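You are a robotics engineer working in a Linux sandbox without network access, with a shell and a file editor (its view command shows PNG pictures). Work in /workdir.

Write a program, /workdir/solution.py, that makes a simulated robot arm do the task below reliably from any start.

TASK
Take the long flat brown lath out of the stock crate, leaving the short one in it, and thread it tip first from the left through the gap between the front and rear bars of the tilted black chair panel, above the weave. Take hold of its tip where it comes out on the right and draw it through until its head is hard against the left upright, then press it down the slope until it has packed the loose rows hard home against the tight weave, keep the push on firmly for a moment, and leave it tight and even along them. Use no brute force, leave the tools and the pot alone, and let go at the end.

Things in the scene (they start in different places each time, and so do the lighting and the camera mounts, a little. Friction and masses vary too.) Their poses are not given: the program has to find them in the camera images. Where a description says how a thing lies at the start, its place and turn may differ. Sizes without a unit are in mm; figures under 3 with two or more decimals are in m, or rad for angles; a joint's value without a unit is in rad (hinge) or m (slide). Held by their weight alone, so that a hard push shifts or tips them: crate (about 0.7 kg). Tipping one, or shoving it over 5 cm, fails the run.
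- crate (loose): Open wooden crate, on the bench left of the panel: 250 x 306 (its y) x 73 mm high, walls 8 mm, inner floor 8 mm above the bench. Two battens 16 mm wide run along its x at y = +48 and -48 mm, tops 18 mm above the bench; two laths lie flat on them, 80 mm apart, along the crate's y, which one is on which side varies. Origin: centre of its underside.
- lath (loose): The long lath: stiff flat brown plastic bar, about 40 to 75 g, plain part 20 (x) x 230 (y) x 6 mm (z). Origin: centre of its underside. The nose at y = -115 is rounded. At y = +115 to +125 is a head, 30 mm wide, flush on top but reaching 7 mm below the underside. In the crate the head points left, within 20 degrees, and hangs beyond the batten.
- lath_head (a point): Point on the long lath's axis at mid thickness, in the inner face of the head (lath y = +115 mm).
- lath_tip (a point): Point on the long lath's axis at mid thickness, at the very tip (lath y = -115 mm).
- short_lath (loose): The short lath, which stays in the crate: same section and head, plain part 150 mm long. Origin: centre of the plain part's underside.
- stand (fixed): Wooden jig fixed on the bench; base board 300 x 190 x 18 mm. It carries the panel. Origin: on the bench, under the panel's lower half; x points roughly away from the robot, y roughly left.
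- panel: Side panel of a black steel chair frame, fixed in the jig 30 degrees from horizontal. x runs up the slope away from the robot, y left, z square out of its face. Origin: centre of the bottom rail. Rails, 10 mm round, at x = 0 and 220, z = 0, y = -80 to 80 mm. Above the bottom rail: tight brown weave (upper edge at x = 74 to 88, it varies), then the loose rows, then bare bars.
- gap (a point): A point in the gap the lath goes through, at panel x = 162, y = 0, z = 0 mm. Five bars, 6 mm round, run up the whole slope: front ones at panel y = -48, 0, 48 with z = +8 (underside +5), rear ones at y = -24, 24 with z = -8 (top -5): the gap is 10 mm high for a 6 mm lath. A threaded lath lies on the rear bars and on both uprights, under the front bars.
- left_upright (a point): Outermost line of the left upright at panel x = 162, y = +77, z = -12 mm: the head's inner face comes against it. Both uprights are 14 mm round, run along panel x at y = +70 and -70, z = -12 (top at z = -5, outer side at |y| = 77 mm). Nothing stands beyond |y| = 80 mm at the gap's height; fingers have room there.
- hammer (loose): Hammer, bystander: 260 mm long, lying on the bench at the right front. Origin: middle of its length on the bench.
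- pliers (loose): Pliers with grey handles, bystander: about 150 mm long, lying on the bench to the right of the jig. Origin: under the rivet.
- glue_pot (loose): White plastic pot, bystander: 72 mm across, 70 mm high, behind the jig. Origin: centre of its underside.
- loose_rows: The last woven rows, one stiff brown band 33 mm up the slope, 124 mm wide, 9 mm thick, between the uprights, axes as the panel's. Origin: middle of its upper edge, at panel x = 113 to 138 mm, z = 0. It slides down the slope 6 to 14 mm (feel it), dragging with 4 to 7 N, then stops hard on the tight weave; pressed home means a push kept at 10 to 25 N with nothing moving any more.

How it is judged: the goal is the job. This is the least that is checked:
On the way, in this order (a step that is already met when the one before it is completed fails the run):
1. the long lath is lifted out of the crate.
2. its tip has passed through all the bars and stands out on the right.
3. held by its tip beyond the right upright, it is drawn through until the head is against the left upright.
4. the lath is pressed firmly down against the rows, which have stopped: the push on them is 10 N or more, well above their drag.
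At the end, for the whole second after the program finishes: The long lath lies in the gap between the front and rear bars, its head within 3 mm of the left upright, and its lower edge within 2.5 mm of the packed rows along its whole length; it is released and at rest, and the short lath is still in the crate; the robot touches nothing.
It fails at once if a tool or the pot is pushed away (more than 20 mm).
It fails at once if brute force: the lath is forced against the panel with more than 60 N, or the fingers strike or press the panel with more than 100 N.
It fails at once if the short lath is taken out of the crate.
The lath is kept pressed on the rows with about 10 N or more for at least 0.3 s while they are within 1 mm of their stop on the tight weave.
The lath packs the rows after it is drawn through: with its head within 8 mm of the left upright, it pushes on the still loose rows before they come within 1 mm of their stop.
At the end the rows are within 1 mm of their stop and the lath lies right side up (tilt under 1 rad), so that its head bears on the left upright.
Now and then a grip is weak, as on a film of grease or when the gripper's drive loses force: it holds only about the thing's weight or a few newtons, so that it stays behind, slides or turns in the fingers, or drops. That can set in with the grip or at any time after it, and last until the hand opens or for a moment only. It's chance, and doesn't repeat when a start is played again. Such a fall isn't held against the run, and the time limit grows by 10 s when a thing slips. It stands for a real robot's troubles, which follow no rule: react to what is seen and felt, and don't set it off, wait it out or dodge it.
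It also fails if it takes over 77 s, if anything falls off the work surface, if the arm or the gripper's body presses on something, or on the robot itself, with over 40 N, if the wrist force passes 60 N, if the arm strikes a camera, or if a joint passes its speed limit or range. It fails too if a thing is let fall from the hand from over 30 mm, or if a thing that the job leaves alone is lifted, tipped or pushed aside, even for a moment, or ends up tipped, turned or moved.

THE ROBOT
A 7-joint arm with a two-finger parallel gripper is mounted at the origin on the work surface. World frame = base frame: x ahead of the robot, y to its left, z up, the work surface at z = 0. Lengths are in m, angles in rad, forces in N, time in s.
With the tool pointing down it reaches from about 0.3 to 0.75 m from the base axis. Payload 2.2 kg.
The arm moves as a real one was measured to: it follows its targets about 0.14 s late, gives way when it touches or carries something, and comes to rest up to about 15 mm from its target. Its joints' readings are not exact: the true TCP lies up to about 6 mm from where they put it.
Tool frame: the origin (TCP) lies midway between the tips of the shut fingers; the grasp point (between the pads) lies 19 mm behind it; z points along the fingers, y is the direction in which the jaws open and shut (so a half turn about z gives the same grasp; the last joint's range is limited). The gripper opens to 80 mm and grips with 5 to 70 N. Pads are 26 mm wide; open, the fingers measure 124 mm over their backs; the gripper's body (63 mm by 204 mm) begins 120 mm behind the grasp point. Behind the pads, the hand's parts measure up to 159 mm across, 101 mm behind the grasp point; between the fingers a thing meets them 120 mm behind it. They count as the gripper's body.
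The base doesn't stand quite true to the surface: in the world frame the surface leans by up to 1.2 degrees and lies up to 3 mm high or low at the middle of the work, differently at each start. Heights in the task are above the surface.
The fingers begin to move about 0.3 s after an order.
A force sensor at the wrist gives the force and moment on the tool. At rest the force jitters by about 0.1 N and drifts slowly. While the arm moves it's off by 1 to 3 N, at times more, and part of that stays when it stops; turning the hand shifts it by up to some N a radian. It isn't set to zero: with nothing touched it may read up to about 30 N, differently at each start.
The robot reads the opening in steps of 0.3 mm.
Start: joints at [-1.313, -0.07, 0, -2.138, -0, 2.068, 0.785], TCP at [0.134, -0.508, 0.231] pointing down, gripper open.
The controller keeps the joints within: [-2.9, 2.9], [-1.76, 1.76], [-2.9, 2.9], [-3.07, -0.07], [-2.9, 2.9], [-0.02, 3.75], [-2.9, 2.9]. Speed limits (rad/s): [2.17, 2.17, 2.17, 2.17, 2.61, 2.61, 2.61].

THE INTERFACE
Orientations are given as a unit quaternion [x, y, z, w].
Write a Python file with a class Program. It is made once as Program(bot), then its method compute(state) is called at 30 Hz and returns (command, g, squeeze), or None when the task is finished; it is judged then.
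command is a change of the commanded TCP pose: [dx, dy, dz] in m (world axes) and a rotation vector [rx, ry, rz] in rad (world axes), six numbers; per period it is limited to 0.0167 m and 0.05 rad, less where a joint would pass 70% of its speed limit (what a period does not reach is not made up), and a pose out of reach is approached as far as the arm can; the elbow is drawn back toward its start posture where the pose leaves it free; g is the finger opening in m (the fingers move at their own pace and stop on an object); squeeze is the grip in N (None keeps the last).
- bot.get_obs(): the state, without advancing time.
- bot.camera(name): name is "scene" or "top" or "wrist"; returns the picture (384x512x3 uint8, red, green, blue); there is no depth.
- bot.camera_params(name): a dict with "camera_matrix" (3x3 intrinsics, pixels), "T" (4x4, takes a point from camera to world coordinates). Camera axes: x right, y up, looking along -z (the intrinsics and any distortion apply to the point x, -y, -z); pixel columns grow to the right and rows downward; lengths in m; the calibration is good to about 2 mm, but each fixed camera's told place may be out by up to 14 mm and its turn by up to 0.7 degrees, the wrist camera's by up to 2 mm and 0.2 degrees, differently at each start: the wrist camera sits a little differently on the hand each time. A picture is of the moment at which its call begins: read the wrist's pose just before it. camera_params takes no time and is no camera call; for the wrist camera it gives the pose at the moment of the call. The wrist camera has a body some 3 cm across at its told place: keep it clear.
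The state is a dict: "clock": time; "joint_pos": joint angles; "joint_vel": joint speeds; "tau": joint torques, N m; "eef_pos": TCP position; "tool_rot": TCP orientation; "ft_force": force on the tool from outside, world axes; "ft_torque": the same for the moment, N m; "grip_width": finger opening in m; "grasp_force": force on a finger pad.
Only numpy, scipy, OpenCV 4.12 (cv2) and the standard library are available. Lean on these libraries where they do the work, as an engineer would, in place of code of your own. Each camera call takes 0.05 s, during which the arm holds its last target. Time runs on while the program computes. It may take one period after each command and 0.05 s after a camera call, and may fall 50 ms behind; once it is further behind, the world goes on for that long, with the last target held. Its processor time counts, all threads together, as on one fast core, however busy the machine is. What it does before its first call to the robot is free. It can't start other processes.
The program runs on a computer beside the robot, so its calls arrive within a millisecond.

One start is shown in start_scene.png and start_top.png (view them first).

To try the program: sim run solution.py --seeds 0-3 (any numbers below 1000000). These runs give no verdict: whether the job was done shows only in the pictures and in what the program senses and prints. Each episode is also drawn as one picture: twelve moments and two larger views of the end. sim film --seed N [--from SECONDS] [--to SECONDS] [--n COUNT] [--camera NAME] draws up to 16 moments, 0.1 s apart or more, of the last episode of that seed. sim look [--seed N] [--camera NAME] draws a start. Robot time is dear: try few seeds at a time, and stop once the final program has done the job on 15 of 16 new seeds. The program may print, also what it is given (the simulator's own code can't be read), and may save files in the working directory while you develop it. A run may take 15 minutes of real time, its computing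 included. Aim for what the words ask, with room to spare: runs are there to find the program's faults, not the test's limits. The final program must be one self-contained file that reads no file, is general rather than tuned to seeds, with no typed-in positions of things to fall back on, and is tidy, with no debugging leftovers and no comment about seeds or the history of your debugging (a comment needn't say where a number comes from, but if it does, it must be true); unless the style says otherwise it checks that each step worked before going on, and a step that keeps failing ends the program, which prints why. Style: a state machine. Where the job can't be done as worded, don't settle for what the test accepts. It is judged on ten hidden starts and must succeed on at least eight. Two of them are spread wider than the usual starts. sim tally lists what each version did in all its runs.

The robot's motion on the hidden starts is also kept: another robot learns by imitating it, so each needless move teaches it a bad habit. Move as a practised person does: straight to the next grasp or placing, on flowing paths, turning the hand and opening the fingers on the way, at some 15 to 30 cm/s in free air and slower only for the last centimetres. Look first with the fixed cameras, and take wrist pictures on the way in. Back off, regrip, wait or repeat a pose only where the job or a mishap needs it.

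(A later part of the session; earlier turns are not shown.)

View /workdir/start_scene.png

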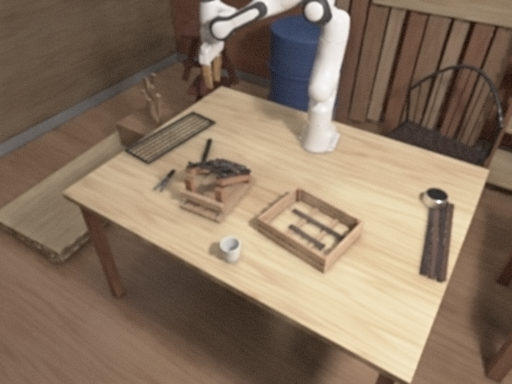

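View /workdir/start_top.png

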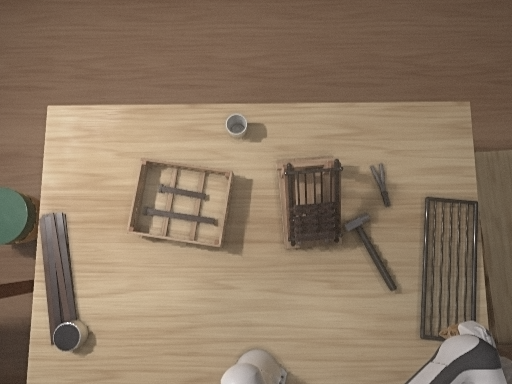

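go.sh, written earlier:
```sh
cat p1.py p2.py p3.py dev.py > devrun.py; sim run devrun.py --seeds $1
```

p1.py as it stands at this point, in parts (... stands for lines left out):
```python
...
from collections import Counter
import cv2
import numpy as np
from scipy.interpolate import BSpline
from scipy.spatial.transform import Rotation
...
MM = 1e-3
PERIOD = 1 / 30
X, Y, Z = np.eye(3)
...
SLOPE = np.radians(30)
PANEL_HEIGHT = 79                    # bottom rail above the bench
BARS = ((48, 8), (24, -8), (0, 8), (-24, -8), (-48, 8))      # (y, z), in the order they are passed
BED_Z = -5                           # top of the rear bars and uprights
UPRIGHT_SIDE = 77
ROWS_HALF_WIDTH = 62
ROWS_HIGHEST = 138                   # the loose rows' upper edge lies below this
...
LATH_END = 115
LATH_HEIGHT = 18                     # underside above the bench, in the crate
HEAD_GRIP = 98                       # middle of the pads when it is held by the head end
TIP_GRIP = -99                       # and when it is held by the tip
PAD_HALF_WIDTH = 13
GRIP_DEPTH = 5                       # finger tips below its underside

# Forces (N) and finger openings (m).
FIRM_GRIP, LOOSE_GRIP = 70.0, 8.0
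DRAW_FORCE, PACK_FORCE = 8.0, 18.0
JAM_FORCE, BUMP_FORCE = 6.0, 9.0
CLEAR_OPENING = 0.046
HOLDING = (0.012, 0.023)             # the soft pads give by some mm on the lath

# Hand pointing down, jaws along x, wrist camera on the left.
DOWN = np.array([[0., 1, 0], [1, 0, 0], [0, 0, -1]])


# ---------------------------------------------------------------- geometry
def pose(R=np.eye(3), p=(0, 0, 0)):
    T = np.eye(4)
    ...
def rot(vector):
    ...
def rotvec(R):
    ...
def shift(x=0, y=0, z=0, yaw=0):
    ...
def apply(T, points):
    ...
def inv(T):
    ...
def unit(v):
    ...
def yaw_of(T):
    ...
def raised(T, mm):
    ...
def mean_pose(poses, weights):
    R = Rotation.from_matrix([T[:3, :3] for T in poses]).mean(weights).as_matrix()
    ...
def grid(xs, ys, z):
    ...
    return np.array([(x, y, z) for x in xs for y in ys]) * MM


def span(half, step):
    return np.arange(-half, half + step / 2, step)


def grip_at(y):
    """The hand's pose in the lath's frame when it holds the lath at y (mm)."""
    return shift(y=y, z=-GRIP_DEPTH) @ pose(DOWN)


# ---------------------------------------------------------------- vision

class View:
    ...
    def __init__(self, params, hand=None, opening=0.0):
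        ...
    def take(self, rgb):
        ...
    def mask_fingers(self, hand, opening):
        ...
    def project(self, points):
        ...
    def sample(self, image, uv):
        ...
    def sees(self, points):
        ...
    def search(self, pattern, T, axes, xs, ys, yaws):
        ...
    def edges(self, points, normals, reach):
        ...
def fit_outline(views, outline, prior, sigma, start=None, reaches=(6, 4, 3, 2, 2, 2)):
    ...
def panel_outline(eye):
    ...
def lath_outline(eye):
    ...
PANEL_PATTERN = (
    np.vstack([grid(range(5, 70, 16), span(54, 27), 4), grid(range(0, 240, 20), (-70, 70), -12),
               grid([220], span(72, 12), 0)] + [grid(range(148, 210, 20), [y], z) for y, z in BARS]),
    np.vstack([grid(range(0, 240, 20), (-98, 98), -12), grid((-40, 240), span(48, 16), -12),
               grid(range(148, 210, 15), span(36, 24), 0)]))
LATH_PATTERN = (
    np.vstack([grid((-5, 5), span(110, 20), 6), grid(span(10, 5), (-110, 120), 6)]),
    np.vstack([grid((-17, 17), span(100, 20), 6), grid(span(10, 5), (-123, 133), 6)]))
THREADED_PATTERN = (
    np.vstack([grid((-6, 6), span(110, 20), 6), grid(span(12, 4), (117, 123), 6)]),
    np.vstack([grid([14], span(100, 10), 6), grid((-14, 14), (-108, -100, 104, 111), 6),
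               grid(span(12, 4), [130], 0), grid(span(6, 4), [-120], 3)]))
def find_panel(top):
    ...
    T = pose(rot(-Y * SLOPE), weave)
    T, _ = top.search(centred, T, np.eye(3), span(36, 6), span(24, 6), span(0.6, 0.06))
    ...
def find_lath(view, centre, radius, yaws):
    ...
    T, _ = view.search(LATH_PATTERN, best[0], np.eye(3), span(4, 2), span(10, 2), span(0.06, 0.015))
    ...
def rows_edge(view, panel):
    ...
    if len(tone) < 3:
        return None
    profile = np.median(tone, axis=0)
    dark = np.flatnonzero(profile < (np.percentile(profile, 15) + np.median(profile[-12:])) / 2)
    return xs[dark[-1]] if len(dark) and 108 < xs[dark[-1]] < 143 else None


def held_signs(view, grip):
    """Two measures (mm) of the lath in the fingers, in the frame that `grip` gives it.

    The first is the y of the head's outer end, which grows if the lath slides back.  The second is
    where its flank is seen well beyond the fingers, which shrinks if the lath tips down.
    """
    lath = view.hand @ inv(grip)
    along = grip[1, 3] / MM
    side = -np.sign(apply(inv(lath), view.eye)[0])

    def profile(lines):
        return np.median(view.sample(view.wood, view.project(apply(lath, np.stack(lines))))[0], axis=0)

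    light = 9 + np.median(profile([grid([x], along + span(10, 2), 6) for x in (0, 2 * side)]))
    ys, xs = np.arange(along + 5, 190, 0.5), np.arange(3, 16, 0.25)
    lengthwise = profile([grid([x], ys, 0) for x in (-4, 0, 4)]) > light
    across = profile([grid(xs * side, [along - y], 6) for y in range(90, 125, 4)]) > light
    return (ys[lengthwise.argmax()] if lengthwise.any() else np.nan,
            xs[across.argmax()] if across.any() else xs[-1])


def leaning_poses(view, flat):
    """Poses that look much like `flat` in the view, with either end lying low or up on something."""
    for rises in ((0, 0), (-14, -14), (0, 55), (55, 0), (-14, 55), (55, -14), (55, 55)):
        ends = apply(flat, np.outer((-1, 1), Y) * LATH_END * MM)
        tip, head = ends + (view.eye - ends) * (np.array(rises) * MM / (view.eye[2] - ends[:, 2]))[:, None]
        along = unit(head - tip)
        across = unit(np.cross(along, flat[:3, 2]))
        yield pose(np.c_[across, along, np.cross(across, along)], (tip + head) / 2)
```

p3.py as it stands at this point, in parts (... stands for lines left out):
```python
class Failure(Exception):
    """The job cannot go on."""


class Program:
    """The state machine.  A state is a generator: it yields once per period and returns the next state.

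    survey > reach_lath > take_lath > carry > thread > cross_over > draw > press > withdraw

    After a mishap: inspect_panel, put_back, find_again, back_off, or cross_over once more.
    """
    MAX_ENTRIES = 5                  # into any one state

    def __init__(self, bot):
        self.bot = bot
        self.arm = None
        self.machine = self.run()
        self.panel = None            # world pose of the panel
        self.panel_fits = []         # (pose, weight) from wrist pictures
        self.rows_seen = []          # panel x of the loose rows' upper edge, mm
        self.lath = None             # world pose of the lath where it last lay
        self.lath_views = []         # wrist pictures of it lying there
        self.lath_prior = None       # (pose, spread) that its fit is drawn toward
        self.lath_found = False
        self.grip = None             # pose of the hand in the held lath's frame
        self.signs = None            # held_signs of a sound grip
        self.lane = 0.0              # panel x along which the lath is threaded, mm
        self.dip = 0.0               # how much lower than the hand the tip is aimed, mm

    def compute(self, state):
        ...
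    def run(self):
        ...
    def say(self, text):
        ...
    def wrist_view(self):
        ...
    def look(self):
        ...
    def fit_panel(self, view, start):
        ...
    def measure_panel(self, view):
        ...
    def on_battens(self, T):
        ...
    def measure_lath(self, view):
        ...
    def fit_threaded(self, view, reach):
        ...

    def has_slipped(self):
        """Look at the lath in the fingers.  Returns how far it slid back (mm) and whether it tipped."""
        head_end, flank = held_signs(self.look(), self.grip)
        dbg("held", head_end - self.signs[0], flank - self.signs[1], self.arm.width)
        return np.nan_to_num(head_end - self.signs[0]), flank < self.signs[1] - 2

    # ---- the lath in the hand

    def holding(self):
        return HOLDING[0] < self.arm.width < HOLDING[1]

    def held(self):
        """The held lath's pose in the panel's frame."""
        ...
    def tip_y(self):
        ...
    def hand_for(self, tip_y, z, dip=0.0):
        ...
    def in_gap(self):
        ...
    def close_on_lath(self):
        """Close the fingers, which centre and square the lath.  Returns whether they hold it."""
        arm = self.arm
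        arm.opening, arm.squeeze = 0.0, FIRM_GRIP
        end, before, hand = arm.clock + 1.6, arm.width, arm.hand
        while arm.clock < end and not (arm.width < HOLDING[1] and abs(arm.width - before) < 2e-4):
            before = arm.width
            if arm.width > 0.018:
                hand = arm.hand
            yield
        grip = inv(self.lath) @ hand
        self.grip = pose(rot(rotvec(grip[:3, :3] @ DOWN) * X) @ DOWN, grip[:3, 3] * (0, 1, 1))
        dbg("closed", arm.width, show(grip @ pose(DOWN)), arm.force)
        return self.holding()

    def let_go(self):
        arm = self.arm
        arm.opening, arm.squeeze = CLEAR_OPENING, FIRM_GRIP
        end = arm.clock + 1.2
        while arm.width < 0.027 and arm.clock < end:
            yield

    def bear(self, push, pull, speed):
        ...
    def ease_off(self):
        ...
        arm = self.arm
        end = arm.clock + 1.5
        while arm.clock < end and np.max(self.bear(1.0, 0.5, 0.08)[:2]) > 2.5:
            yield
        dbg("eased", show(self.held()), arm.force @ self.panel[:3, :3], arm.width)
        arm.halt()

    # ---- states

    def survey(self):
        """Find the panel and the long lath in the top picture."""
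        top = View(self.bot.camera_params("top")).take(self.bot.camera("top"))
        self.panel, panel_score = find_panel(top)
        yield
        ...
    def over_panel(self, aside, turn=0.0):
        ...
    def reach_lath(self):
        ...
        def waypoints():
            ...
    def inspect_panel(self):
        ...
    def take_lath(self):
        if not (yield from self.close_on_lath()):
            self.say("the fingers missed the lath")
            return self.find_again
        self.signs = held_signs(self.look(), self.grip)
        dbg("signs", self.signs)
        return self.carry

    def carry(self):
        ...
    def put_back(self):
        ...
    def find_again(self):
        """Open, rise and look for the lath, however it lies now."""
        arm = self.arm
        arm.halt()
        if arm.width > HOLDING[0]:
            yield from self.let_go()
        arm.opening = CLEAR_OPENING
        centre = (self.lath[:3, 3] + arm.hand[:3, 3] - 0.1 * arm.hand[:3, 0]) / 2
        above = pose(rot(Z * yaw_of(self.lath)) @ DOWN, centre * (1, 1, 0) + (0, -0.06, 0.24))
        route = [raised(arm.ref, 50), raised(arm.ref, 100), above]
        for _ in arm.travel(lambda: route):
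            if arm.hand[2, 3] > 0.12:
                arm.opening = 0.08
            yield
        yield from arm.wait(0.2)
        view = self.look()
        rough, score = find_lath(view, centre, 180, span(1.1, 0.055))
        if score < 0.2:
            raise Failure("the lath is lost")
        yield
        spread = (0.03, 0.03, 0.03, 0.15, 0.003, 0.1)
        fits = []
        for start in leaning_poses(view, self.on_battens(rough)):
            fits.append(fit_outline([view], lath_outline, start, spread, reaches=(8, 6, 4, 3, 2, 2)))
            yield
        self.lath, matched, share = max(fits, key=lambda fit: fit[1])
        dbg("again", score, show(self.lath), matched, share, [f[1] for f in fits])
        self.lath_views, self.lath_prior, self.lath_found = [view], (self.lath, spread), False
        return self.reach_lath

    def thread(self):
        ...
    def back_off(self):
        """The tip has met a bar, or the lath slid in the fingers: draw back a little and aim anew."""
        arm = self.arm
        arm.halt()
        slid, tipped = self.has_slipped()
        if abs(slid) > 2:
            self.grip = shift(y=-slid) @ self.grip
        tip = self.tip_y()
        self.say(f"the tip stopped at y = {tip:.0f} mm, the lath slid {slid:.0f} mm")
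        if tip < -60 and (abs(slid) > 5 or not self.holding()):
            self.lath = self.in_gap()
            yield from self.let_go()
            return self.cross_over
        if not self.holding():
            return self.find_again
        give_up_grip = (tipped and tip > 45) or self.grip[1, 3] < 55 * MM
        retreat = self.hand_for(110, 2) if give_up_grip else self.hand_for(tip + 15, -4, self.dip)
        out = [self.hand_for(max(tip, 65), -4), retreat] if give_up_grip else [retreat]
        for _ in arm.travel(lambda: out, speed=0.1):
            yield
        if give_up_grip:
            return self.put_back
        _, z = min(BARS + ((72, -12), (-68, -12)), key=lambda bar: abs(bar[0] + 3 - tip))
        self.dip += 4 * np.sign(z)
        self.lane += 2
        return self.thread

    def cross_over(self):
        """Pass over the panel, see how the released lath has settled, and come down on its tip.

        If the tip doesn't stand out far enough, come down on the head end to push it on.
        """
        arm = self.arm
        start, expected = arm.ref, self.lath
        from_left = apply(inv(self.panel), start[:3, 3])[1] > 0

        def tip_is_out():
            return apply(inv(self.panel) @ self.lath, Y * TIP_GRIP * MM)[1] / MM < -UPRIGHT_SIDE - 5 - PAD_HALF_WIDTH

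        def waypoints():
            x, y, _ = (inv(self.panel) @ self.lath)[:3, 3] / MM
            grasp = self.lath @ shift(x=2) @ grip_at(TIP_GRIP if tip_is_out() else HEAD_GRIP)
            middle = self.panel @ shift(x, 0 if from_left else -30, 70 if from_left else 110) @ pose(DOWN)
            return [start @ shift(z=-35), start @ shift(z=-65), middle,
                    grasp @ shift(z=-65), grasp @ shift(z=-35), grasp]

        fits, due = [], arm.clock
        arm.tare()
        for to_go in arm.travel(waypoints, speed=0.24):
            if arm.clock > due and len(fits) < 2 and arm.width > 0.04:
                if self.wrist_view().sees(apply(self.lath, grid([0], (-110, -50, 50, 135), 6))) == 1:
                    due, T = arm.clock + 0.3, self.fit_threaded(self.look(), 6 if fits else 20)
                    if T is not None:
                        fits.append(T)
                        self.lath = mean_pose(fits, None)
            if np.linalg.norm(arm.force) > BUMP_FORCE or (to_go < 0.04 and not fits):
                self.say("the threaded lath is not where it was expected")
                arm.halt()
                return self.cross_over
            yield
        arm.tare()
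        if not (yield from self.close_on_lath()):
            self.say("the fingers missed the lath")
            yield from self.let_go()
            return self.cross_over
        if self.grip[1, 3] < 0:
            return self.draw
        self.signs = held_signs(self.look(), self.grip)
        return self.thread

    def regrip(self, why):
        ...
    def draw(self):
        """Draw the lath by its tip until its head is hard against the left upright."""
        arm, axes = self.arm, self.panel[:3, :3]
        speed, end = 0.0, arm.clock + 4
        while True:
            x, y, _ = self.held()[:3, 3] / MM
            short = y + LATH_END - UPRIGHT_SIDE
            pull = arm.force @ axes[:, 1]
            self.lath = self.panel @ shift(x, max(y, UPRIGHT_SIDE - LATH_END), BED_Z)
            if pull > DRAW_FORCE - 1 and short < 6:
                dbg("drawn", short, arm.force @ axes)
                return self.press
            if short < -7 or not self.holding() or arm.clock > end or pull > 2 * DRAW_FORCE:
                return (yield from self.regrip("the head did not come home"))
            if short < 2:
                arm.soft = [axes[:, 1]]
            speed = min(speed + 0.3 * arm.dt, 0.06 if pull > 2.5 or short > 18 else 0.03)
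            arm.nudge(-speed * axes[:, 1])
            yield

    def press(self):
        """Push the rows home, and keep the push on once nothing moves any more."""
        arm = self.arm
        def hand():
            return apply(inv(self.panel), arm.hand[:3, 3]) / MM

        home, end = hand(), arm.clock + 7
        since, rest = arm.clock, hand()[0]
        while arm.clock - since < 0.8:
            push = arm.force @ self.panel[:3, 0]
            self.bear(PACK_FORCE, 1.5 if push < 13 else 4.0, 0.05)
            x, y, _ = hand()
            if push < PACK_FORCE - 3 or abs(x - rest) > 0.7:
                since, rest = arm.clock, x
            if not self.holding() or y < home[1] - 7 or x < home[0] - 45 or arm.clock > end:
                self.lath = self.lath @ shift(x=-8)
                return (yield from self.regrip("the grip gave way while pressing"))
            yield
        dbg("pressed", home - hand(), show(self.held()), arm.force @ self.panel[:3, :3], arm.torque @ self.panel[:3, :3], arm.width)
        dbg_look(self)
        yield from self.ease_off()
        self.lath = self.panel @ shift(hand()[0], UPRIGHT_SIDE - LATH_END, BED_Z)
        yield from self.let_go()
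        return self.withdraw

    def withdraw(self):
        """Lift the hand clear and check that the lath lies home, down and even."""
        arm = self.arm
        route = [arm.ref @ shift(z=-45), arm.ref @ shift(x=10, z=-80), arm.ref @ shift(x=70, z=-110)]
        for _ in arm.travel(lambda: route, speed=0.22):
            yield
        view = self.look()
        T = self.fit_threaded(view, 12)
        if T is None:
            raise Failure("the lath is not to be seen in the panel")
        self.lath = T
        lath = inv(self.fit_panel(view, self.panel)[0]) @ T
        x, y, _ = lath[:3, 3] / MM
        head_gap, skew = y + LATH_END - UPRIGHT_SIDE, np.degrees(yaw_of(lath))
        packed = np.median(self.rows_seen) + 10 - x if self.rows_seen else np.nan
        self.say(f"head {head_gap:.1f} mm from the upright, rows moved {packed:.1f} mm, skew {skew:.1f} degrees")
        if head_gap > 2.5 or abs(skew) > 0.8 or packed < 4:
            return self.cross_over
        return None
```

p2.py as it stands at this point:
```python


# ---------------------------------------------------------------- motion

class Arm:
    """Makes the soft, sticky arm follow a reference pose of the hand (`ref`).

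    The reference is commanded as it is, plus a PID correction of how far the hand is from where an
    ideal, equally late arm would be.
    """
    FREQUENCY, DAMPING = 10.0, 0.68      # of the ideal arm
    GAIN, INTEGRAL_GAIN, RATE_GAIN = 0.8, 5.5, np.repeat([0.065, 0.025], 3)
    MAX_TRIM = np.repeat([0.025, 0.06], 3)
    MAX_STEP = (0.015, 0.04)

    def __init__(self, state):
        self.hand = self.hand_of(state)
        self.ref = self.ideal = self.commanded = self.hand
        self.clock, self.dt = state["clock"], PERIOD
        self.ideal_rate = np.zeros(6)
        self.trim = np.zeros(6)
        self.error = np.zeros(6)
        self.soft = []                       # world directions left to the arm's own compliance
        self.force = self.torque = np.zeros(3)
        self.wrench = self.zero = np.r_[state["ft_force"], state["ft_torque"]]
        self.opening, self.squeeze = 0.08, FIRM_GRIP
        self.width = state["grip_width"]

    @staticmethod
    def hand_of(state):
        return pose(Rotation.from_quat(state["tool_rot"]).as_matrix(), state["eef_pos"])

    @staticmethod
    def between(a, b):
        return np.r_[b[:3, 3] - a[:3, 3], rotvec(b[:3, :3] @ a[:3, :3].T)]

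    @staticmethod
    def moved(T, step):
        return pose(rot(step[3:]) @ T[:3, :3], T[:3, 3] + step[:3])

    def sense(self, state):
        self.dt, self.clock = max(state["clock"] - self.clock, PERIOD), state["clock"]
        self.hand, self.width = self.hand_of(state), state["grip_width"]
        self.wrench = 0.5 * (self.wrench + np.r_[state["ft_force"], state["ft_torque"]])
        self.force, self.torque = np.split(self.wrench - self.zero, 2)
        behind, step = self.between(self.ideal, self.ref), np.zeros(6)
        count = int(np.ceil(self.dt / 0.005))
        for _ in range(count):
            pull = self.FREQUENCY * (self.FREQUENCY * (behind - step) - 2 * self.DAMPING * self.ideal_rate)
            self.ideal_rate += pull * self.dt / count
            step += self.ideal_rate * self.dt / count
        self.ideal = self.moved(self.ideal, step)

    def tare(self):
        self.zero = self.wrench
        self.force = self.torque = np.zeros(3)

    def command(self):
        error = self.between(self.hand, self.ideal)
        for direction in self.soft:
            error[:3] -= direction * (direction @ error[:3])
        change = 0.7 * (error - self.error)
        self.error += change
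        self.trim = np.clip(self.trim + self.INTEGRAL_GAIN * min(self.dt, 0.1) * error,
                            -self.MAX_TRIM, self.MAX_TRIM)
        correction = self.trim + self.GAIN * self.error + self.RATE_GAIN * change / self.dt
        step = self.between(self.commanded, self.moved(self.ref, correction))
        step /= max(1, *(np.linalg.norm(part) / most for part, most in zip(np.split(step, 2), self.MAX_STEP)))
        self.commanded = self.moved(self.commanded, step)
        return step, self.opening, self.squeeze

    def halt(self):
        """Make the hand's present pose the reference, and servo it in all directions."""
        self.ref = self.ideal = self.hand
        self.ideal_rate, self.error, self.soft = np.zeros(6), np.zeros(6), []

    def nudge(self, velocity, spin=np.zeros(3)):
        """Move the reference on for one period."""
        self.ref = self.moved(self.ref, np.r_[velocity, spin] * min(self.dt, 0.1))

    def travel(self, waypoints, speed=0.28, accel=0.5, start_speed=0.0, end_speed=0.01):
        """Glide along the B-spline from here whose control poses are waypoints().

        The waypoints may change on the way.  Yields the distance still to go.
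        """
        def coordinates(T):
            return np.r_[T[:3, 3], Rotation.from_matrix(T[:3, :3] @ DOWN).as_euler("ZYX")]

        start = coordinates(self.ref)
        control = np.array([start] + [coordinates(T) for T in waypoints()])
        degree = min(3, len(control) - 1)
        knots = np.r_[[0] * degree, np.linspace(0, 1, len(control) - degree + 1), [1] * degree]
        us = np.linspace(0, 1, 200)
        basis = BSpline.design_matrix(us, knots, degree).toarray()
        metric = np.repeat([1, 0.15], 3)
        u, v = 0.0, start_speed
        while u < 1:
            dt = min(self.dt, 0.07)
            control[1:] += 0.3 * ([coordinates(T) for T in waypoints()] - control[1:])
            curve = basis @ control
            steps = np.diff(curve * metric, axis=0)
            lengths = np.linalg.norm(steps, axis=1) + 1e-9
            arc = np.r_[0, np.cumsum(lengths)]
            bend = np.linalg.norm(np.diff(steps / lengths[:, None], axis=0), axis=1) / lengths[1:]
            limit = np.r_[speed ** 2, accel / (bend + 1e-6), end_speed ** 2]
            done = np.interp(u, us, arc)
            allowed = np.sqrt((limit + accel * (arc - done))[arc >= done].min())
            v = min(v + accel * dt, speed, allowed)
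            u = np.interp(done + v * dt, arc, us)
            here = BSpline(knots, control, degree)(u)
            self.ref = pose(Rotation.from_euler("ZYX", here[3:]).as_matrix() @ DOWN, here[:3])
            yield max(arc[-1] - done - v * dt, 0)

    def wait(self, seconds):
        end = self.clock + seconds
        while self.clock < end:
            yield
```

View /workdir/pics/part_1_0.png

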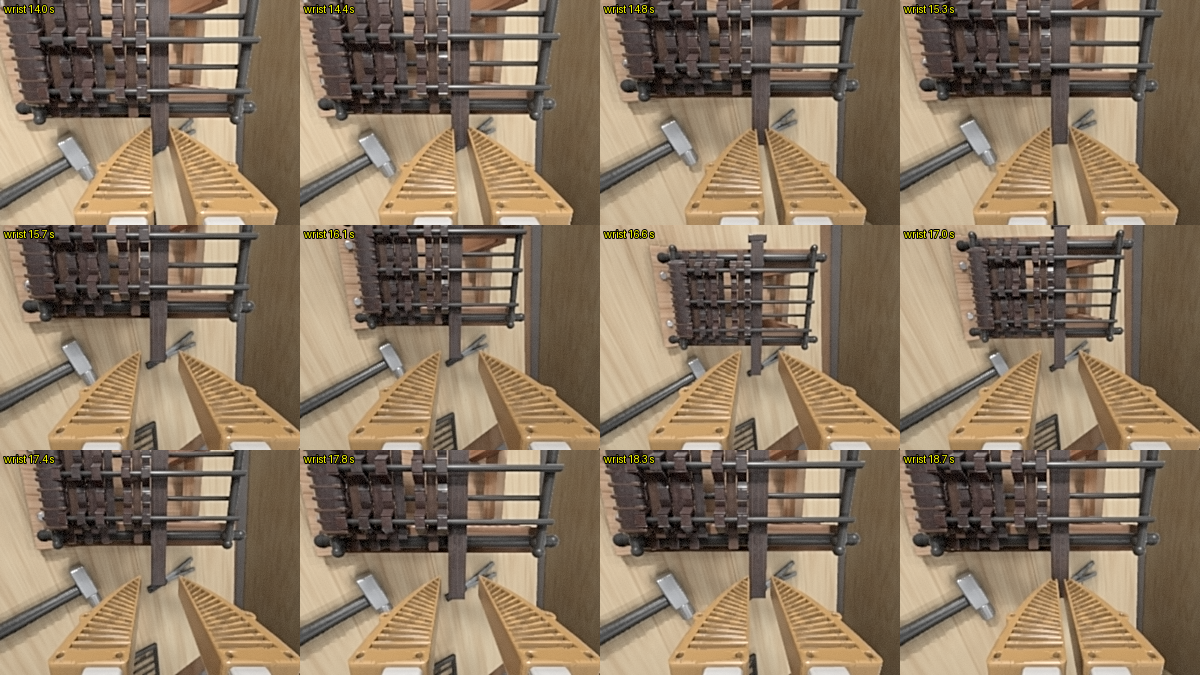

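```bash
cd /workdir; python3 - <<'E'
s=open('p1.py').read()
s=s.replace("HOLDING = (0.012, 0.023)             # the soft pads give by some mm on the lath","HOLDING = (0.004, 0.023)             # the lath sinks well into the soft pads")
s=s.replace("CLEAR_OPENING = 0.046","CLEAR_OPENING = 0.05")
a=s.index('def held_signs');b=s.index('def leaning_poses')
s=s[:a]+'''def light_along(view, grip, lines):
    """Where lines of points in the held lath's frame show wood or fingers rather than the lath."""
    def values(points):
        return view.sample(view.wood, view.project(apply(view.hand @ inv(grip), np.stack(points))))[0]

    top = values([grid([x], grip[1, 3] / MM + span(10, 2), 6) for x in (-2, 2)])
    return np.median(values(lines), axis=0) > np.median(top) + 9


def held_flank(view, grip):
    """Lath x (mm) at which its flank is seen well beyond the fingers: it moves in as the lath tips down."""
    side = -np.sign(apply(grip @ inv(view.hand), view.eye)[0])
    xs = side * np.arange(3, 16, 0.25)
    light = light_along(view, grip, [grid(xs, [grip[1, 3] / MM - y], 6) for y in range(90, 125, 4)])
    return xs[light.argmax()] if light.any() else xs[-1]


def held_slide(view, grip, flank):
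    """How far (mm) the lath has slid back in the fingers, by the shoulder of its head."""
    ys = np.arange(grip[1, 3] / MM + PAD_HALF_WIDTH, 190, 0.5)
    dark = ~light_along(view, grip, [grid([flank + np.sign(flank) * x], ys, 6) for x in (2, 2.5, 3)])
    return max(ys[dark.argmax()] - LATH_END, 0) if dark.any() else 0


'''+s[b:]
s=s.replace('''def grip_at(y):
    """The hand's pose in the lath's frame when it holds the lath at y (mm)."""
    return shift(y=y, z=-GRIP_DEPTH) @ pose(DOWN)''','''def grip_at(y):
    """The hand's pose in the lath's frame when it holds the lath at y (mm)."""
    return shift(y=y, z=-GRIP_DEPTH) @ pose(DOWN)''')
open('p1.py','w').write(s)

s=open('p3.py').read()
s=s.replace("self.signs = None            # held_signs of a sound grip","self.flank = None            # held_flank as the grip was taken")
s=s.replace("        self.dip = 0.0               # how much lower than the hand the tip is aimed, mm\n","        self.dip = 0.0               # how much lower than the hand the tip is aimed, mm\n        self.pressed = False\n")
a=s.index("        head_end, flank = held_signs");b=s.index("    # ---- the lath in the hand")
s=s[:a]+'''        view = self.look()
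        dbg("held", held_slide(view, self.grip, self.flank), held_flank(view, self.grip) - self.flank, self.arm.width)
        return held_slide(view, self.grip, self.flank), abs(held_flank(view, self.grip)) < abs(self.flank) - 2

'''+s[b:]
s=s.replace("self.signs = held_signs(","self.flank = held_flank(").replace('dbg("signs", self.signs)','dbg("flank", self.flank)')
s=s.replace("if abs(slid) > 2:","if slid > 3:").replace("abs(slid) > 5","slid > 5")
a=s.index("    def bear(");b=s.index("    # ---- states")
s=s[:a]+'''    def bear(self, push, pull, at_y):
        """One period of pushing the held lath down the slope and pulling it to the right (N).

        The lath twists in the soft pads as it is pushed, so the hand turns ahead until the moment
        shows the push acting at panel y = at_y (mm).  Returns the push and the moment's shortfall.
        """
        arm, axes = self.arm, self.panel[:3, :3]
        arm.soft = [axes[:, 0], axes[:, 1]]
        force = arm.force @ axes[:, :2]
        lever = at_y * MM - apply(inv(self.panel), arm.hand[:3, 3])[1]
        shortfall = max(force[0], 0) * lever + arm.torque @ axes[:, 2]
        lead = rotvec(axes.T @ arm.ref[:3, :3] @ DOWN)[2]
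        spin = np.clip(np.clip(0.5 * shortfall, -0.3, 0.3), -5 * lead, 5 * (0.15 - lead))
        velocity = np.clip(0.011 * (force - (push, pull)), -0.06, 0.06)
        arm.nudge(axes[:, :2] @ velocity, spin * axes[:, 2])
        return force[0], shortfall

    def ease_off(self):
        """Unload the arm, keeping the lath square on the rows, so that nothing springs at the release."""
        arm = self.arm
        end = arm.clock + 1.8
        while arm.clock < end:
            push, shortfall = self.bear(3.0, 2.0, -15)
            if push < 4.5 and abs(shortfall) < 0.1:
                break
            yield
        dbg("eased", show(self.held()), arm.force @ self.panel[:3, :3], shortfall, arm.width)
        arm.halt()

'''+s[b:]
a=s.index("    def cross_over(");b=s.index("    def draw(")
s=s[:a]+'''    def descent(self):
        """Waypoints down onto the threaded lath's tip, or onto its head end if the tip isn't out yet."""
        pad_edge = apply(inv(self.panel) @ self.lath, Y * TIP_GRIP * MM)[1] / MM + PAD_HALF_WIDTH
        grasp = self.lath @ shift(x=1, z=-1) @ grip_at(TIP_GRIP if pad_edge < -UPRIGHT_SIDE - 5 else HEAD_GRIP)
        return [grasp @ shift(z=-65), grasp @ shift(z=-35), grasp]

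    def cross_over(self):
        """Pass over the panel, see how the released lath has settled, and come down on it again."""
        arm = self.arm
        rise = [arm.ref @ shift(z=-35), arm.ref @ shift(z=-65), self.lath @ shift(z=70) @ grip_at(0)]
        fits, due = [], arm.clock
        arm.tare()
        for to_go in arm.travel(lambda: rise + self.descent(), speed=0.24):
            if arm.clock > due and len(fits) < 2 and arm.width > 0.04:
                if self.wrist_view().sees(apply(self.lath, grid([0], (-110, -50, 50, 135), 6))) == 1:
                    due, T = arm.clock + 0.3, self.fit_threaded(self.look(), 6 if fits else 20)
                    if T is not None:
                        fits.append(T)
                        self.lath = mean_pose(fits, None)
            if np.linalg.norm(arm.force) > BUMP_FORCE or (to_go < 0.05 and not fits):
                self.say("the threaded lath is not where it was expected")
                arm.halt()
                return self.withdraw
            yield
        return self.take_threaded

    def come_down(self):
        """From above the panel, back to the lath for another try."""
        arm = self.arm
        arm.tare()
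        for _ in arm.travel(self.descent, speed=0.2):
            if np.linalg.norm(arm.force) > BUMP_FORCE:
                self.say("the fingers met something on the way down")
                arm.halt()
                return self.withdraw
            yield
        return self.take_threaded

    def take_threaded(self):
        self.arm.tare()
        if not (yield from self.close_on_lath()):
            self.say("the fingers missed the lath")
            yield from self.let_go()
            return self.withdraw
        self.arm.halt()
        if self.grip[1, 3] < 0:
            return self.draw
        self.flank = held_flank(self.look(), self.grip)
        return self.thread

    def abandon_grip(self, why):
        self.say(why)
        if self.holding():
            yield from self.ease_off()
        else:
            self.arm.unload()
        yield from self.let_go()
        return self.withdraw

'''+s[b:]
s=s.replace("self.regrip(","self.abandon_grip(")
s=s.replace('''            push = arm.force @ self.panel[:3, 0]
            self.bear(PACK_FORCE, 1.5 if push < 13 else 4.0, 0.05)
''','''            push, _ = self.bear(PACK_FORCE, 1.5 if push < 13 else 4.0, -ROWS_HALF_WIDTH + 15)
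''').replace("since, rest = arm.clock, hand()[0]","since, rest, push = arm.clock, home[0], 0.0").replace("        arm = self.arm\n        def hand","        arm = self.arm\n\n        def hand")
s=s.replace("        dbg_look(self)\n","        dbg_look(self)\n        self.pressed = True\n")
a=s.index("    def withdraw(")
s=s[:a]+'''    def withdraw(self):
        """Lift the hand clear and look: the job is done if the pressed lath lies home, down and even."""
        arm = self.arm
        above = self.lath @ shift(z=115) @ grip_at(-25)
        route = [arm.ref @ shift(z=-40), arm.ref @ shift(z=-75), above]
        for _ in arm.travel(lambda: route, speed=0.22):
            yield
        view = self.look()
        T = self.fit_threaded(view, 12 if self.pressed else 40)
        if T is None:
            raise Failure("the lath is not to be seen in the panel")
        self.lath = T
        lath = inv(self.fit_panel(view, self.panel)[0]) @ T
        x, y, _ = lath[:3, 3] / MM
        head_gap, skew = y + LATH_END - UPRIGHT_SIDE, np.degrees(yaw_of(lath))
        packed = np.median(self.rows_seen) + 10 - x if self.rows_seen else np.nan
        self.say(f"head {head_gap:.1f} mm from the upright, rows moved {packed:.1f} mm, skew {skew:.1f} degrees")
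        if not self.pressed or head_gap > 2.5 or abs(skew) > 0.8 or packed < 3:
            return self.come_down
        return None
'''
s=s.replace("cross_over > draw","cross_over > take_threaded\n    > draw").replace("or cross_over once more","or withdraw > come_down")
open('p3.py','w').write(s)
s=open('p2.py').read()
s=s.replace('''    def halt(self):
        """Make the hand's present pose the reference, and servo it in all directions."""
''','''    def halt(self):
        """Make the hand's present pose the reference, and servo it in all directions."""
''')
open('p2.py','w').write(s)
s=open('p3.py').read()
s=s.replace("self.arm.unload()","self.arm.halt()")
open('p3.py','w').write(s)
E
sh go.sh 2-5 | grep -v " lath \[\| rows [0-9]"
```

```text
seed 2: ran (37.37 s)
  peaks (forces smoothed over 0.04 s; joint_speed as a share of its limit): {'wrist_N': 20.47, 'joint_speed': 0.48}
  printed:
      0.0 s  survey
       0.08 [ 456.74 -142.47   79.  ] [ -9.45 -30.     0.  ] 0.732 [598.45 252.75  18.  ] [-12.61   0.     0.  ] 0.6484
      0.1 s  reach_lath
       2.48 panel [ 451.61 -148.86   74.73] [-10.03 -29.66   0.63] 178 0.9223
       2.70 panel [ 452.27 -148.11   74.9 ] [-10.23 -29.8    0.75] 208 0.9369
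      5.5 s  take_lath
       6.25 closed 0.0159 [ 0.48 98.83 -7.56] [-0.27 -0.01 -0.02] [-0.06 -0.06 -1.61]
       6.25 flank 10.5
      6.2 s  carry
       6.87 held 0.8295 0.0 0.0159
       7.32 held 1.3295 -0.5 0.0159
       7.77 held 1.8295 -1.0 0.0159
      8.2 s  thread
       8.88 held 1.8295 0.5 0.0159
       9.50 held 1.8295 3.75 0.0159
       10.12 held 2.3295 5.25 0.0159
       10.73 held 1.8295 5.25 0.0159
     11.3 s  cross_over
       12.05 threaded [140.1   -3.69  -5.2 ] [-0.38  0.   -0.01] 70 0.7865
       12.37 threaded [140.49  -3.88  -6.68] [-0.26  0.01  0.02] 78 0.8041
     13.5 s  take_threaded
       14.22 closed 0.0156 [   4.65 -100.26   -8.81] [-0.13 -0.25  0.01] [ 0.07 -0.05  0.18]
     14.2 s  draw
       15.78 drawn -4.031 [-0.32  7.38  0.24]
     15.8 s  press
     17.7 s  the grip gave way while pressing
     18.3 s  withdraw
       19.62 threaded [126.76 -37.72  -6.96] [-6.34 -0.    0.03] 72 0.7912
       19.62 panel [ 453.84 -147.13   75.73] [-10.34 -30.15   1.31] 230 0.9274
     19.6 s  head -1.0 mm from the upright, rows moved 7.8 mm, skew -6.2 degrees
     19.6 s  come_down
     20.9 s  take_threaded
       21.73 closed 0.0091 [  2.15 -99.44  -8.49] [-0.06 -0.01 -0.06] [-0.66  1.22  1.07]
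     21.7 s  draw
       22.37 drawn -0.7219 [0.72 7.45 0.13]
     22.4 s  press
       24.67 pressed [ 6.42 -0.69 -0.3 ] [ 96.48 -38.52  -5.9 ] [ 8.81 -0.28  0.11] [18.09  3.87 -2.91] [ 1.1  -5.27 -0.77] 0.0082
       26.48 eased [109.36 -37.4   -6.94] [ 3.12 -0.08  0.19] [1.52 2.49 2.97] -0.2722 0.0085
     27.0 s  withdraw
       28.28 threaded [126.58 -36.72  -6.76] [-4.5  -0.    0.02] 74 0.7629
       28.28 panel [ 454.25 -146.81   75.77] [-10.34 -30.18   1.42] 234 0.9435
     28.3 s  head -0.4 mm from the upright, rows moved 8.3 mm, skew -4.3 degrees
     28.3 s  come_down
     29.5 s  take_threaded
       30.37 closed 0.0091 [  2.25 -98.87  -8.48] [ 0.    0.   -0.02] [-0.82  0.71 -0.12]
     30.4 s  draw
       31.07 drawn -1.6505 [-0.15  7.19 -0.69]
     31.1 s  press
       33.33 pressed [ 3.08 -0.25  0.22] [102.64 -40.2   -5.9 ] [ 8.79 -0.31  0.12] [17.77  3.79 -3.86] [ 1.18 -5.5  -0.55] 0.0082
       34.22 eased [105.44 -40.13  -6.1 ] [8.51 0.58 0.26] [ 4.46  2.29 -1.06] -0.0059 0.0085
     34.8 s  withdraw
       36.02 threaded [125.05 -38.08  -6.31] [-0.89  0.    0.01] 75 0.7732
       36.02 panel [ 454.18 -146.8    75.79] [-10.36 -30.14   1.27] 232 0.9355
     36.0 s  head -1.7 mm from the upright, rows moved 9.7 mm, skew -0.7 degrees
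     36.0 s  done
    d/run_cfcb.pkl
seed 3: ran (41.3 s)
  peaks (forces smoothed over 0.04 s; joint_speed as a share of its limit): {'wrist_N': 20.53, 'joint_speed': 0.57}
  printed:
      0.0 s  survey
       0.08 [ 479.13 -175.12   79.  ] [  3.44 -30.    -0.  ] 0.7792 [591.46 227.45  18.  ] [-8.02  0.    0.  ] 0.6439
      0.1 s  reach_lath
       2.68 panel [ 480.12 -167.01   74.24] [  1.3  -30.71   0.27] 172 0.9503
       2.90 panel [ 480.38 -166.56   74.56] [  1.21 -30.94   0.44] 214 0.903
      5.7 s  take_lath
       6.48 closed 0.0159 [ 0.28 98.45 -7.69] [-0.21  0.   -0.01] [-0.03 -0.54 -0.21]
       6.48 flank 10.0
      6.5 s  carry
       7.10 held 0.4518 -7.0 0.0088
      7.1 s  the lath slipped or snagged
      7.1 s  put_back
      8.0 s  find_again
       10.77 again 0.743 [599.33 233.49  19.86] [-8.6  -0.78 -0.84] 91 0.9381 [np.int64(89), np.int64(91), np.int64(89), np.int64(90), np.int64(91), np.int64(89), np.int64(84)]
     10.8 s  reach_lath
     12.7 s  take_lath
       13.58 closed 0.0088 [ 0.88 98.21 -5.77] [-0.17 -0.13 -0.14] [-0.49 -0.52 -0.03]
       13.58 flank 3.0
     13.6 s  carry
       14.20 held 0 0.0 0.0088
       14.65 held 0 0.0 0.0088
       15.10 held 0 0.0 0.0088
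     15.4 s  thread
       16.18 held 0 0.0 0.0088
       16.80 held 0 0.0 0.0088
       17.42 held 0 0.0 0.0088
       18.03 held 0 0.0 0.0088
     18.7 s  cross_over
       19.38 threaded [143.9   -0.32  -5.2 ] [-0.82  0.   -0.01] 64 0.7191
       19.70 threaded [144.19  -0.26  -6.32] [-0.74  0.01  0.02] 76 0.7835
     20.9 s  take_threaded
       21.75 closed 0.0082 [   3.44 -100.35   -9.17] [-0.16 -0.26  0.07] [-0.2   0.18  0.61]
     21.8 s  draw
       23.12 drawn 0.2239 [-0.22  7.48 -0.13]
     23.1 s  press
       25.72 pressed [28.74  1.49 -2.35] [102.76 -40.3   -2.34] [ 8.66 -0.32  0.15] [17.86  3.73 -3.61] [ 1.07 -5.32 -0.56] 0.0074
       26.60 eased [105.82 -40.06  -4.46] [8.44 0.31 0.18] [4.43 1.9  0.58] 0.0371 0.0074
     27.2 s  withdraw
       28.43 threaded [129.95 -36.87  -4.9 ] [-2.55  0.    0.01] 70 0.7216
       28.43 panel [ 482.31 -164.57   75.21] [  1.39 -31.     0.64] 223 0.8992
     28.4 s  head -1.3 mm from the upright, rows moved 8.8 mm, skew -2.7 degrees
     28.4 s  come_down
     29.7 s  take_threaded
       30.55 closed 0.0088 [  2.22 -99.8   -8.  ] [-0.03 -0.04 -0.03] [-0.55 -0.04 -0.22]
     30.6 s  draw
       31.32 drawn -1.4756 [-0.65  7.13 -0.03]
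     31.3 s  press
       33.22 pressed [ 3.98  0.27 -0.36] [108.18 -40.77  -3.52] [ 8.94 -0.34  0.22] [18.09  3.53 -8.11] [ 1.11 -5.52 -0.56] 0.0085
       34.07 eased [111.09 -40.38  -3.82] [8.49 0.5  0.11] [ 4.49  2.1  -2.33] 0.0492 0.0085
     34.6 s  withdraw
       35.87 threaded [129.16 -46.89  -5.18] [-1.01  0.   -0.01] 58 0.5979
       35.87 panel [ 482.39 -164.45   75.05] [  1.34 -31.11   0.55] 230 0.9274
     35.9 s  head -11.3 mm from the upright, rows moved 9.6 mm, skew -1.1 degrees
     35.9 s  come_down
     37.1 s  take_threaded
       38.08 closed 0.0054 [   2.19 -100.2    -7.91] [-0.07 -0.09  0.01] [-0.89 -0.21 -0.34]
     38.1 s  draw
     38.1 s  the head did not come home
       38.08 eased [131.6  -46.91  -5.03] [-1.09 -0.13  0.03] [-0.94 -0.19  0.17] 0.0265 0.0054
     38.6 s  withdraw
       39.95 threaded [130.57 -38.89  -3.18] [ 0.08 -0.01 -0.02] 68 0.701
       39.95 panel [ 482.07 -164.58   75.03] [  1.37 -31.06   0.4 ] 223 0.8992
     40.0 s  head -3.3 mm from the upright, rows moved 7.9 mm, skew -0.0 degrees
     40.0 s  done
    d/run_30a8.pkl
seed 4: ran (22.4 s)
  peaks (forces smoothed over 0.04 s; joint_speed as a share of its limit): {'wrist_N': 19.42, 'joint_speed': 0.43}
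  printed:
      0.0 s  survey
       0.08 [ 441.62 -167.23   79.  ] [ -8.59 -30.    -0.  ] 0.7065 [464.56 195.92  18.  ] [-8.59  0.    0.  ] 0.68
      0.1 s  reach_lath
       2.48 panel [ 452.85 -174.49   81.06] [ -9.77 -29.15  -0.68] 175 0.9211
       2.70 panel [ 453.2  -174.35   81.05] [ -9.77 -29.    -0.43] 203 0.9398
      5.3 s  take_lath
       6.08 closed 0.0159 [ 0.65 98.5  -8.1 ] [-0.35  0.   -0.09] [-0.05  0.3  -0.92]
       6.08 flank 10.5
      6.1 s  carry
       6.70 held 1.4999 0.25 0.0159
       7.15 held 2.9999 -0.25 0.0159
       7.60 held 2.9999 -0.5 0.0159
       8.05 held 2.4999 1.0 0.0159
      8.1 s  thread
       8.87 held 2.9999 1.5 0.0159
       9.48 held 2.9999 5.25 0.0159
       10.10 held 2.9999 5.25 0.0159
       10.72 held 2.4999 5.25 0.0159
     11.3 s  cross_over
       12.03 threaded [139.6   -2.54  -5.18] [-0.03  0.   -0.01] 75 0.8427
       12.35 threaded [139.67  -1.99  -6.86] [0.01 0.   0.01] 73 0.7526
     13.5 s  take_threaded
       14.20 closed 0.0159 [   4.17 -100.27   -8.91] [-0.11 -0.21  0.03] [-0.3  -0.48  0.41]
     14.2 s  draw
       15.77 drawn -1.7155 [-0.56  7.15  0.6 ]
     15.8 s  press
       17.97 pressed [28.65  1.11 -2.72] [101.36 -41.74  -3.31] [ 8.19 -0.63  0.01] [18.19  3.59 -2.72] [ 1.19 -5.47 -1.41] 0.0162
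       19.32 eased [112.58 -41.14  -6.1 ] [5.03 0.15 0.35] [1.79 1.82 0.63] -0.0517 0.0159
     19.8 s  withdraw
       21.05 threaded [121.85 -36.24  -7.35] [-0.02 -0.    0.02] 65 0.6701
       21.05 panel [ 455.49 -172.83   81.76] [ -9.72 -29.2   -0.22] 229 0.9234
     21.1 s  head -0.3 mm from the upright, rows moved 11.9 mm, skew -0.1 degrees
     21.1 s  done
    d/run_4754.pkl
seed 5: ran (58.33 s, 0.06 s of it while the program computed)
  peaks (forces smoothed over 0.04 s; joint_speed as a share of its limit): {'wrist_N': 20.4, 'joint_speed': 0.42}
  printed:
      0.0 s  survey
       0.08 [ 513.25 -152.33   79.  ] [ -5.16 -30.     0.  ] 0.7164 [586.11 192.92  18.  ] [-12.61   0.     0.  ] 0.6468
      0.1 s  reach_lath
       2.58 panel [ 521.4  -155.74   73.66] [ -6.   -29.48   0.99] 175 0.9563
       2.80 panel [ 521.23 -155.52   73.59] [ -6.08 -29.62   1.15] 212 0.9381
       3.02 panel [ 521.14 -155.01   73.89] [ -6.12 -29.35   1.06] 142 0.9045
      5.5 s  take_lath
       6.27 closed 0.0159 [ 0.04 98.59 -7.82] [-0.03  0.03 -0.  ] [-0.5  -0.43 -0.98]
       6.27 flank 10.75
      6.3 s  carry
       6.88 held 0 -0.75 0.0159
       7.33 held 0 -1.0 0.0159
       7.78 held 0 -0.5 0.0159
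      8.0 s  thread
       8.77 held 0 -0.5 0.0159
       9.38 held 0 1.75 0.0159
       10.00 held 0 0.25 0.0159
       10.62 held 0 -0.25 0.0159
     11.2 s  cross_over
       11.93 threaded [141.86  -0.2   -5.02] [-0.69  0.    0.01] 75 0.8427
       12.25 threaded [142.33   0.93  -6.75] [-0.64  0.01  0.05] 79 0.8144
     13.4 s  take_threaded
       14.10 closed 0.0162 [  3.37 -99.58  -8.89] [-0.16 -0.21  0.16] [-0.62 -0.36  0.64]
     14.1 s  draw
       15.60 drawn -0.2129 [-0.54  7.36  2.11]
     15.6 s  press
       18.00 pressed [25.44  3.77 -2.38] [105.22 -42.86  -3.87] [ 8.12 -0.6  -0.14] [17.94  3.92 -2.5 ] [ 1.34 -5.26 -1.61] 0.0168
       19.05 eased [117.67 -43.02  -7.14] [3.26 0.41 0.14] [1.69 0.6  0.43] -0.0667 0.0153
     19.6 s  withdraw
       20.92 threaded [131.49 -36.53  -7.02] [-2.78  0.01  0.05] 77 0.7938
       20.92 panel [ 523.45 -153.38   74.65] [ -5.97 -29.85   1.5 ] 227 0.9153
     20.9 s  head -1.1 mm from the upright, rows moved 5.3 mm, skew -2.9 degrees
     20.9 s  come_down
     22.2 s  take_threaded
       23.00 closed 0.0091 [  2.71 -99.51  -7.84] [-0.11 -0.13  0.1 ] [-0.78 -0.21  0.23]
     23.0 s  draw
       23.80 drawn -0.7741 [-0.31  7.31 -0.09]
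     23.8 s  press
       25.70 pressed [ 8.32 -0.62 -0.24] [105.82 -39.07  -6.12] [ 8.56 -0.67  0.12] [18.52  3.57 -5.6 ] [ 1.16 -5.54 -0.79] 0.0082
       27.52 eased [117.98 -38.13  -8.06] [ 3.3  -0.25  0.01] [1.93 2.79 5.07] -0.1398 0.0085
     28.1 s  withdraw
       29.32 threaded [129.91 -37.34  -7.24] [-2.55  0.01  0.04] 78 0.8041
       29.32 panel [ 523.57 -153.26   74.54] [ -6.   -29.89   1.42] 224 0.9032
     29.3 s  head -2.0 mm from the upright, rows moved 6.9 mm, skew -2.6 degrees
     29.3 s  come_down
     30.6 s  take_threaded
       31.40 closed 0.0091 [  2.54 -99.72  -7.86] [-0.1  -0.11  0.08] [-0.64 -0.31 -0.38]
     31.4 s  draw
       32.17 drawn -0.5269 [-0.34  7.09 -0.47]
     32.2 s  press
       34.57 pressed [ 6.83 -0.7  -0.2 ] [105.45 -38.83  -6.3 ] [ 8.78 -0.64  0.13] [18.28  4.02 -5.4 ] [ 1.25 -5.46 -0.76] 0.0085
       36.38 eased [117.99 -37.74  -8.15] [ 3.18 -0.24 -0.01] [2.02 2.61 5.41] -0.109 0.0085
     36.9 s  withdraw
       38.18 threaded [129.82 -37.37  -7.24] [-2.64  0.01  0.04] 80 0.8247
       38.18 panel [ 523.48 -153.37   74.78] [ -5.96 -29.81   1.33] 226 0.9113
     38.2 s  head -1.9 mm from the upright, rows moved 7.0 mm, skew -2.7 degrees
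     38.2 s  come_down
     39.4 s  take_threaded
       40.27 closed 0.0091 [  2.52 -99.74  -7.87] [-0.1  -0.1   0.07] [-0.59 -0.08 -0.34]
     40.3 s  draw
       41.00 drawn -0.5358 [-0.18  7.59 -0.44]
     41.0 s  press
       43.33 pressed [ 6.65 -0.75 -0.2 ] [105.49 -38.75  -6.31] [ 8.69 -0.69  0.12] [18.29  4.02 -5.76] [ 1.14 -5.54 -0.78] 0.0085
       45.15 eased [117.65 -37.72  -8.2 ] [ 3.36 -0.25 -0.02] [1.85 3.24 5.76] -0.1651 0.0085
     45.7 s  withdraw
       46.95 threaded [129.88 -37.36  -7.23] [-2.66  0.01  0.04] 78 0.8041
       46.95 panel [ 523.42 -153.28   74.81] [ -6.   -29.84   1.33] 224 0.9032
     47.0 s  head -2.0 mm from the upright, rows moved 6.9 mm, skew -2.7 degrees
     47.0 s  come_down
     48.2 s  take_threaded
       49.03 closed 0.0091 [  2.53 -99.73  -7.86] [-0.1  -0.1   0.07] [-0.81 -0.45  0.04]
     49.0 s  draw
       49.80 drawn -0.5359 [-0.09  7.39  0.07]
     49.8 s  press
       52.10 pressed [ 6.7  -0.74 -0.22] [105.47 -38.76  -6.33] [ 8.69 -0.64  0.11] [18.17  3.85 -5.  ] [ 1.19 -5.45 -0.79] 0.0085
       53.92 eased [117.69 -37.76  -8.15] [ 3.34 -0.23 -0.02] [1.94 2.76 5.8 ] -0.1111 0.0085
     54.5 s  withdraw
       55.72 threaded [129.94 -37.44  -7.3 ] [-2.69  0.01  0.04] 78 0.8041
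       55.72 panel [ 523.52 -153.43   74.72] [ -5.95 -29.81   1.36] 228 0.9194
     55.7 s  head -2.0 mm from the upright, rows moved 7.0 mm, skew -2.8 degrees
     55.7 s  come_down
     57.0 s  giving up: take_threaded keeps failing
    d/run_18ad.pkl
seed 2 drawn, picture: /workdir/pics/film_23_2.png
seed 3 drawn, picture: /workdir/pics/film_23_3.png
seed 4 drawn, picture: /workdir/pics/film_23_4.png
seed 5 drawn, picture: /workdir/pics/film_23_5.png
4 run
```

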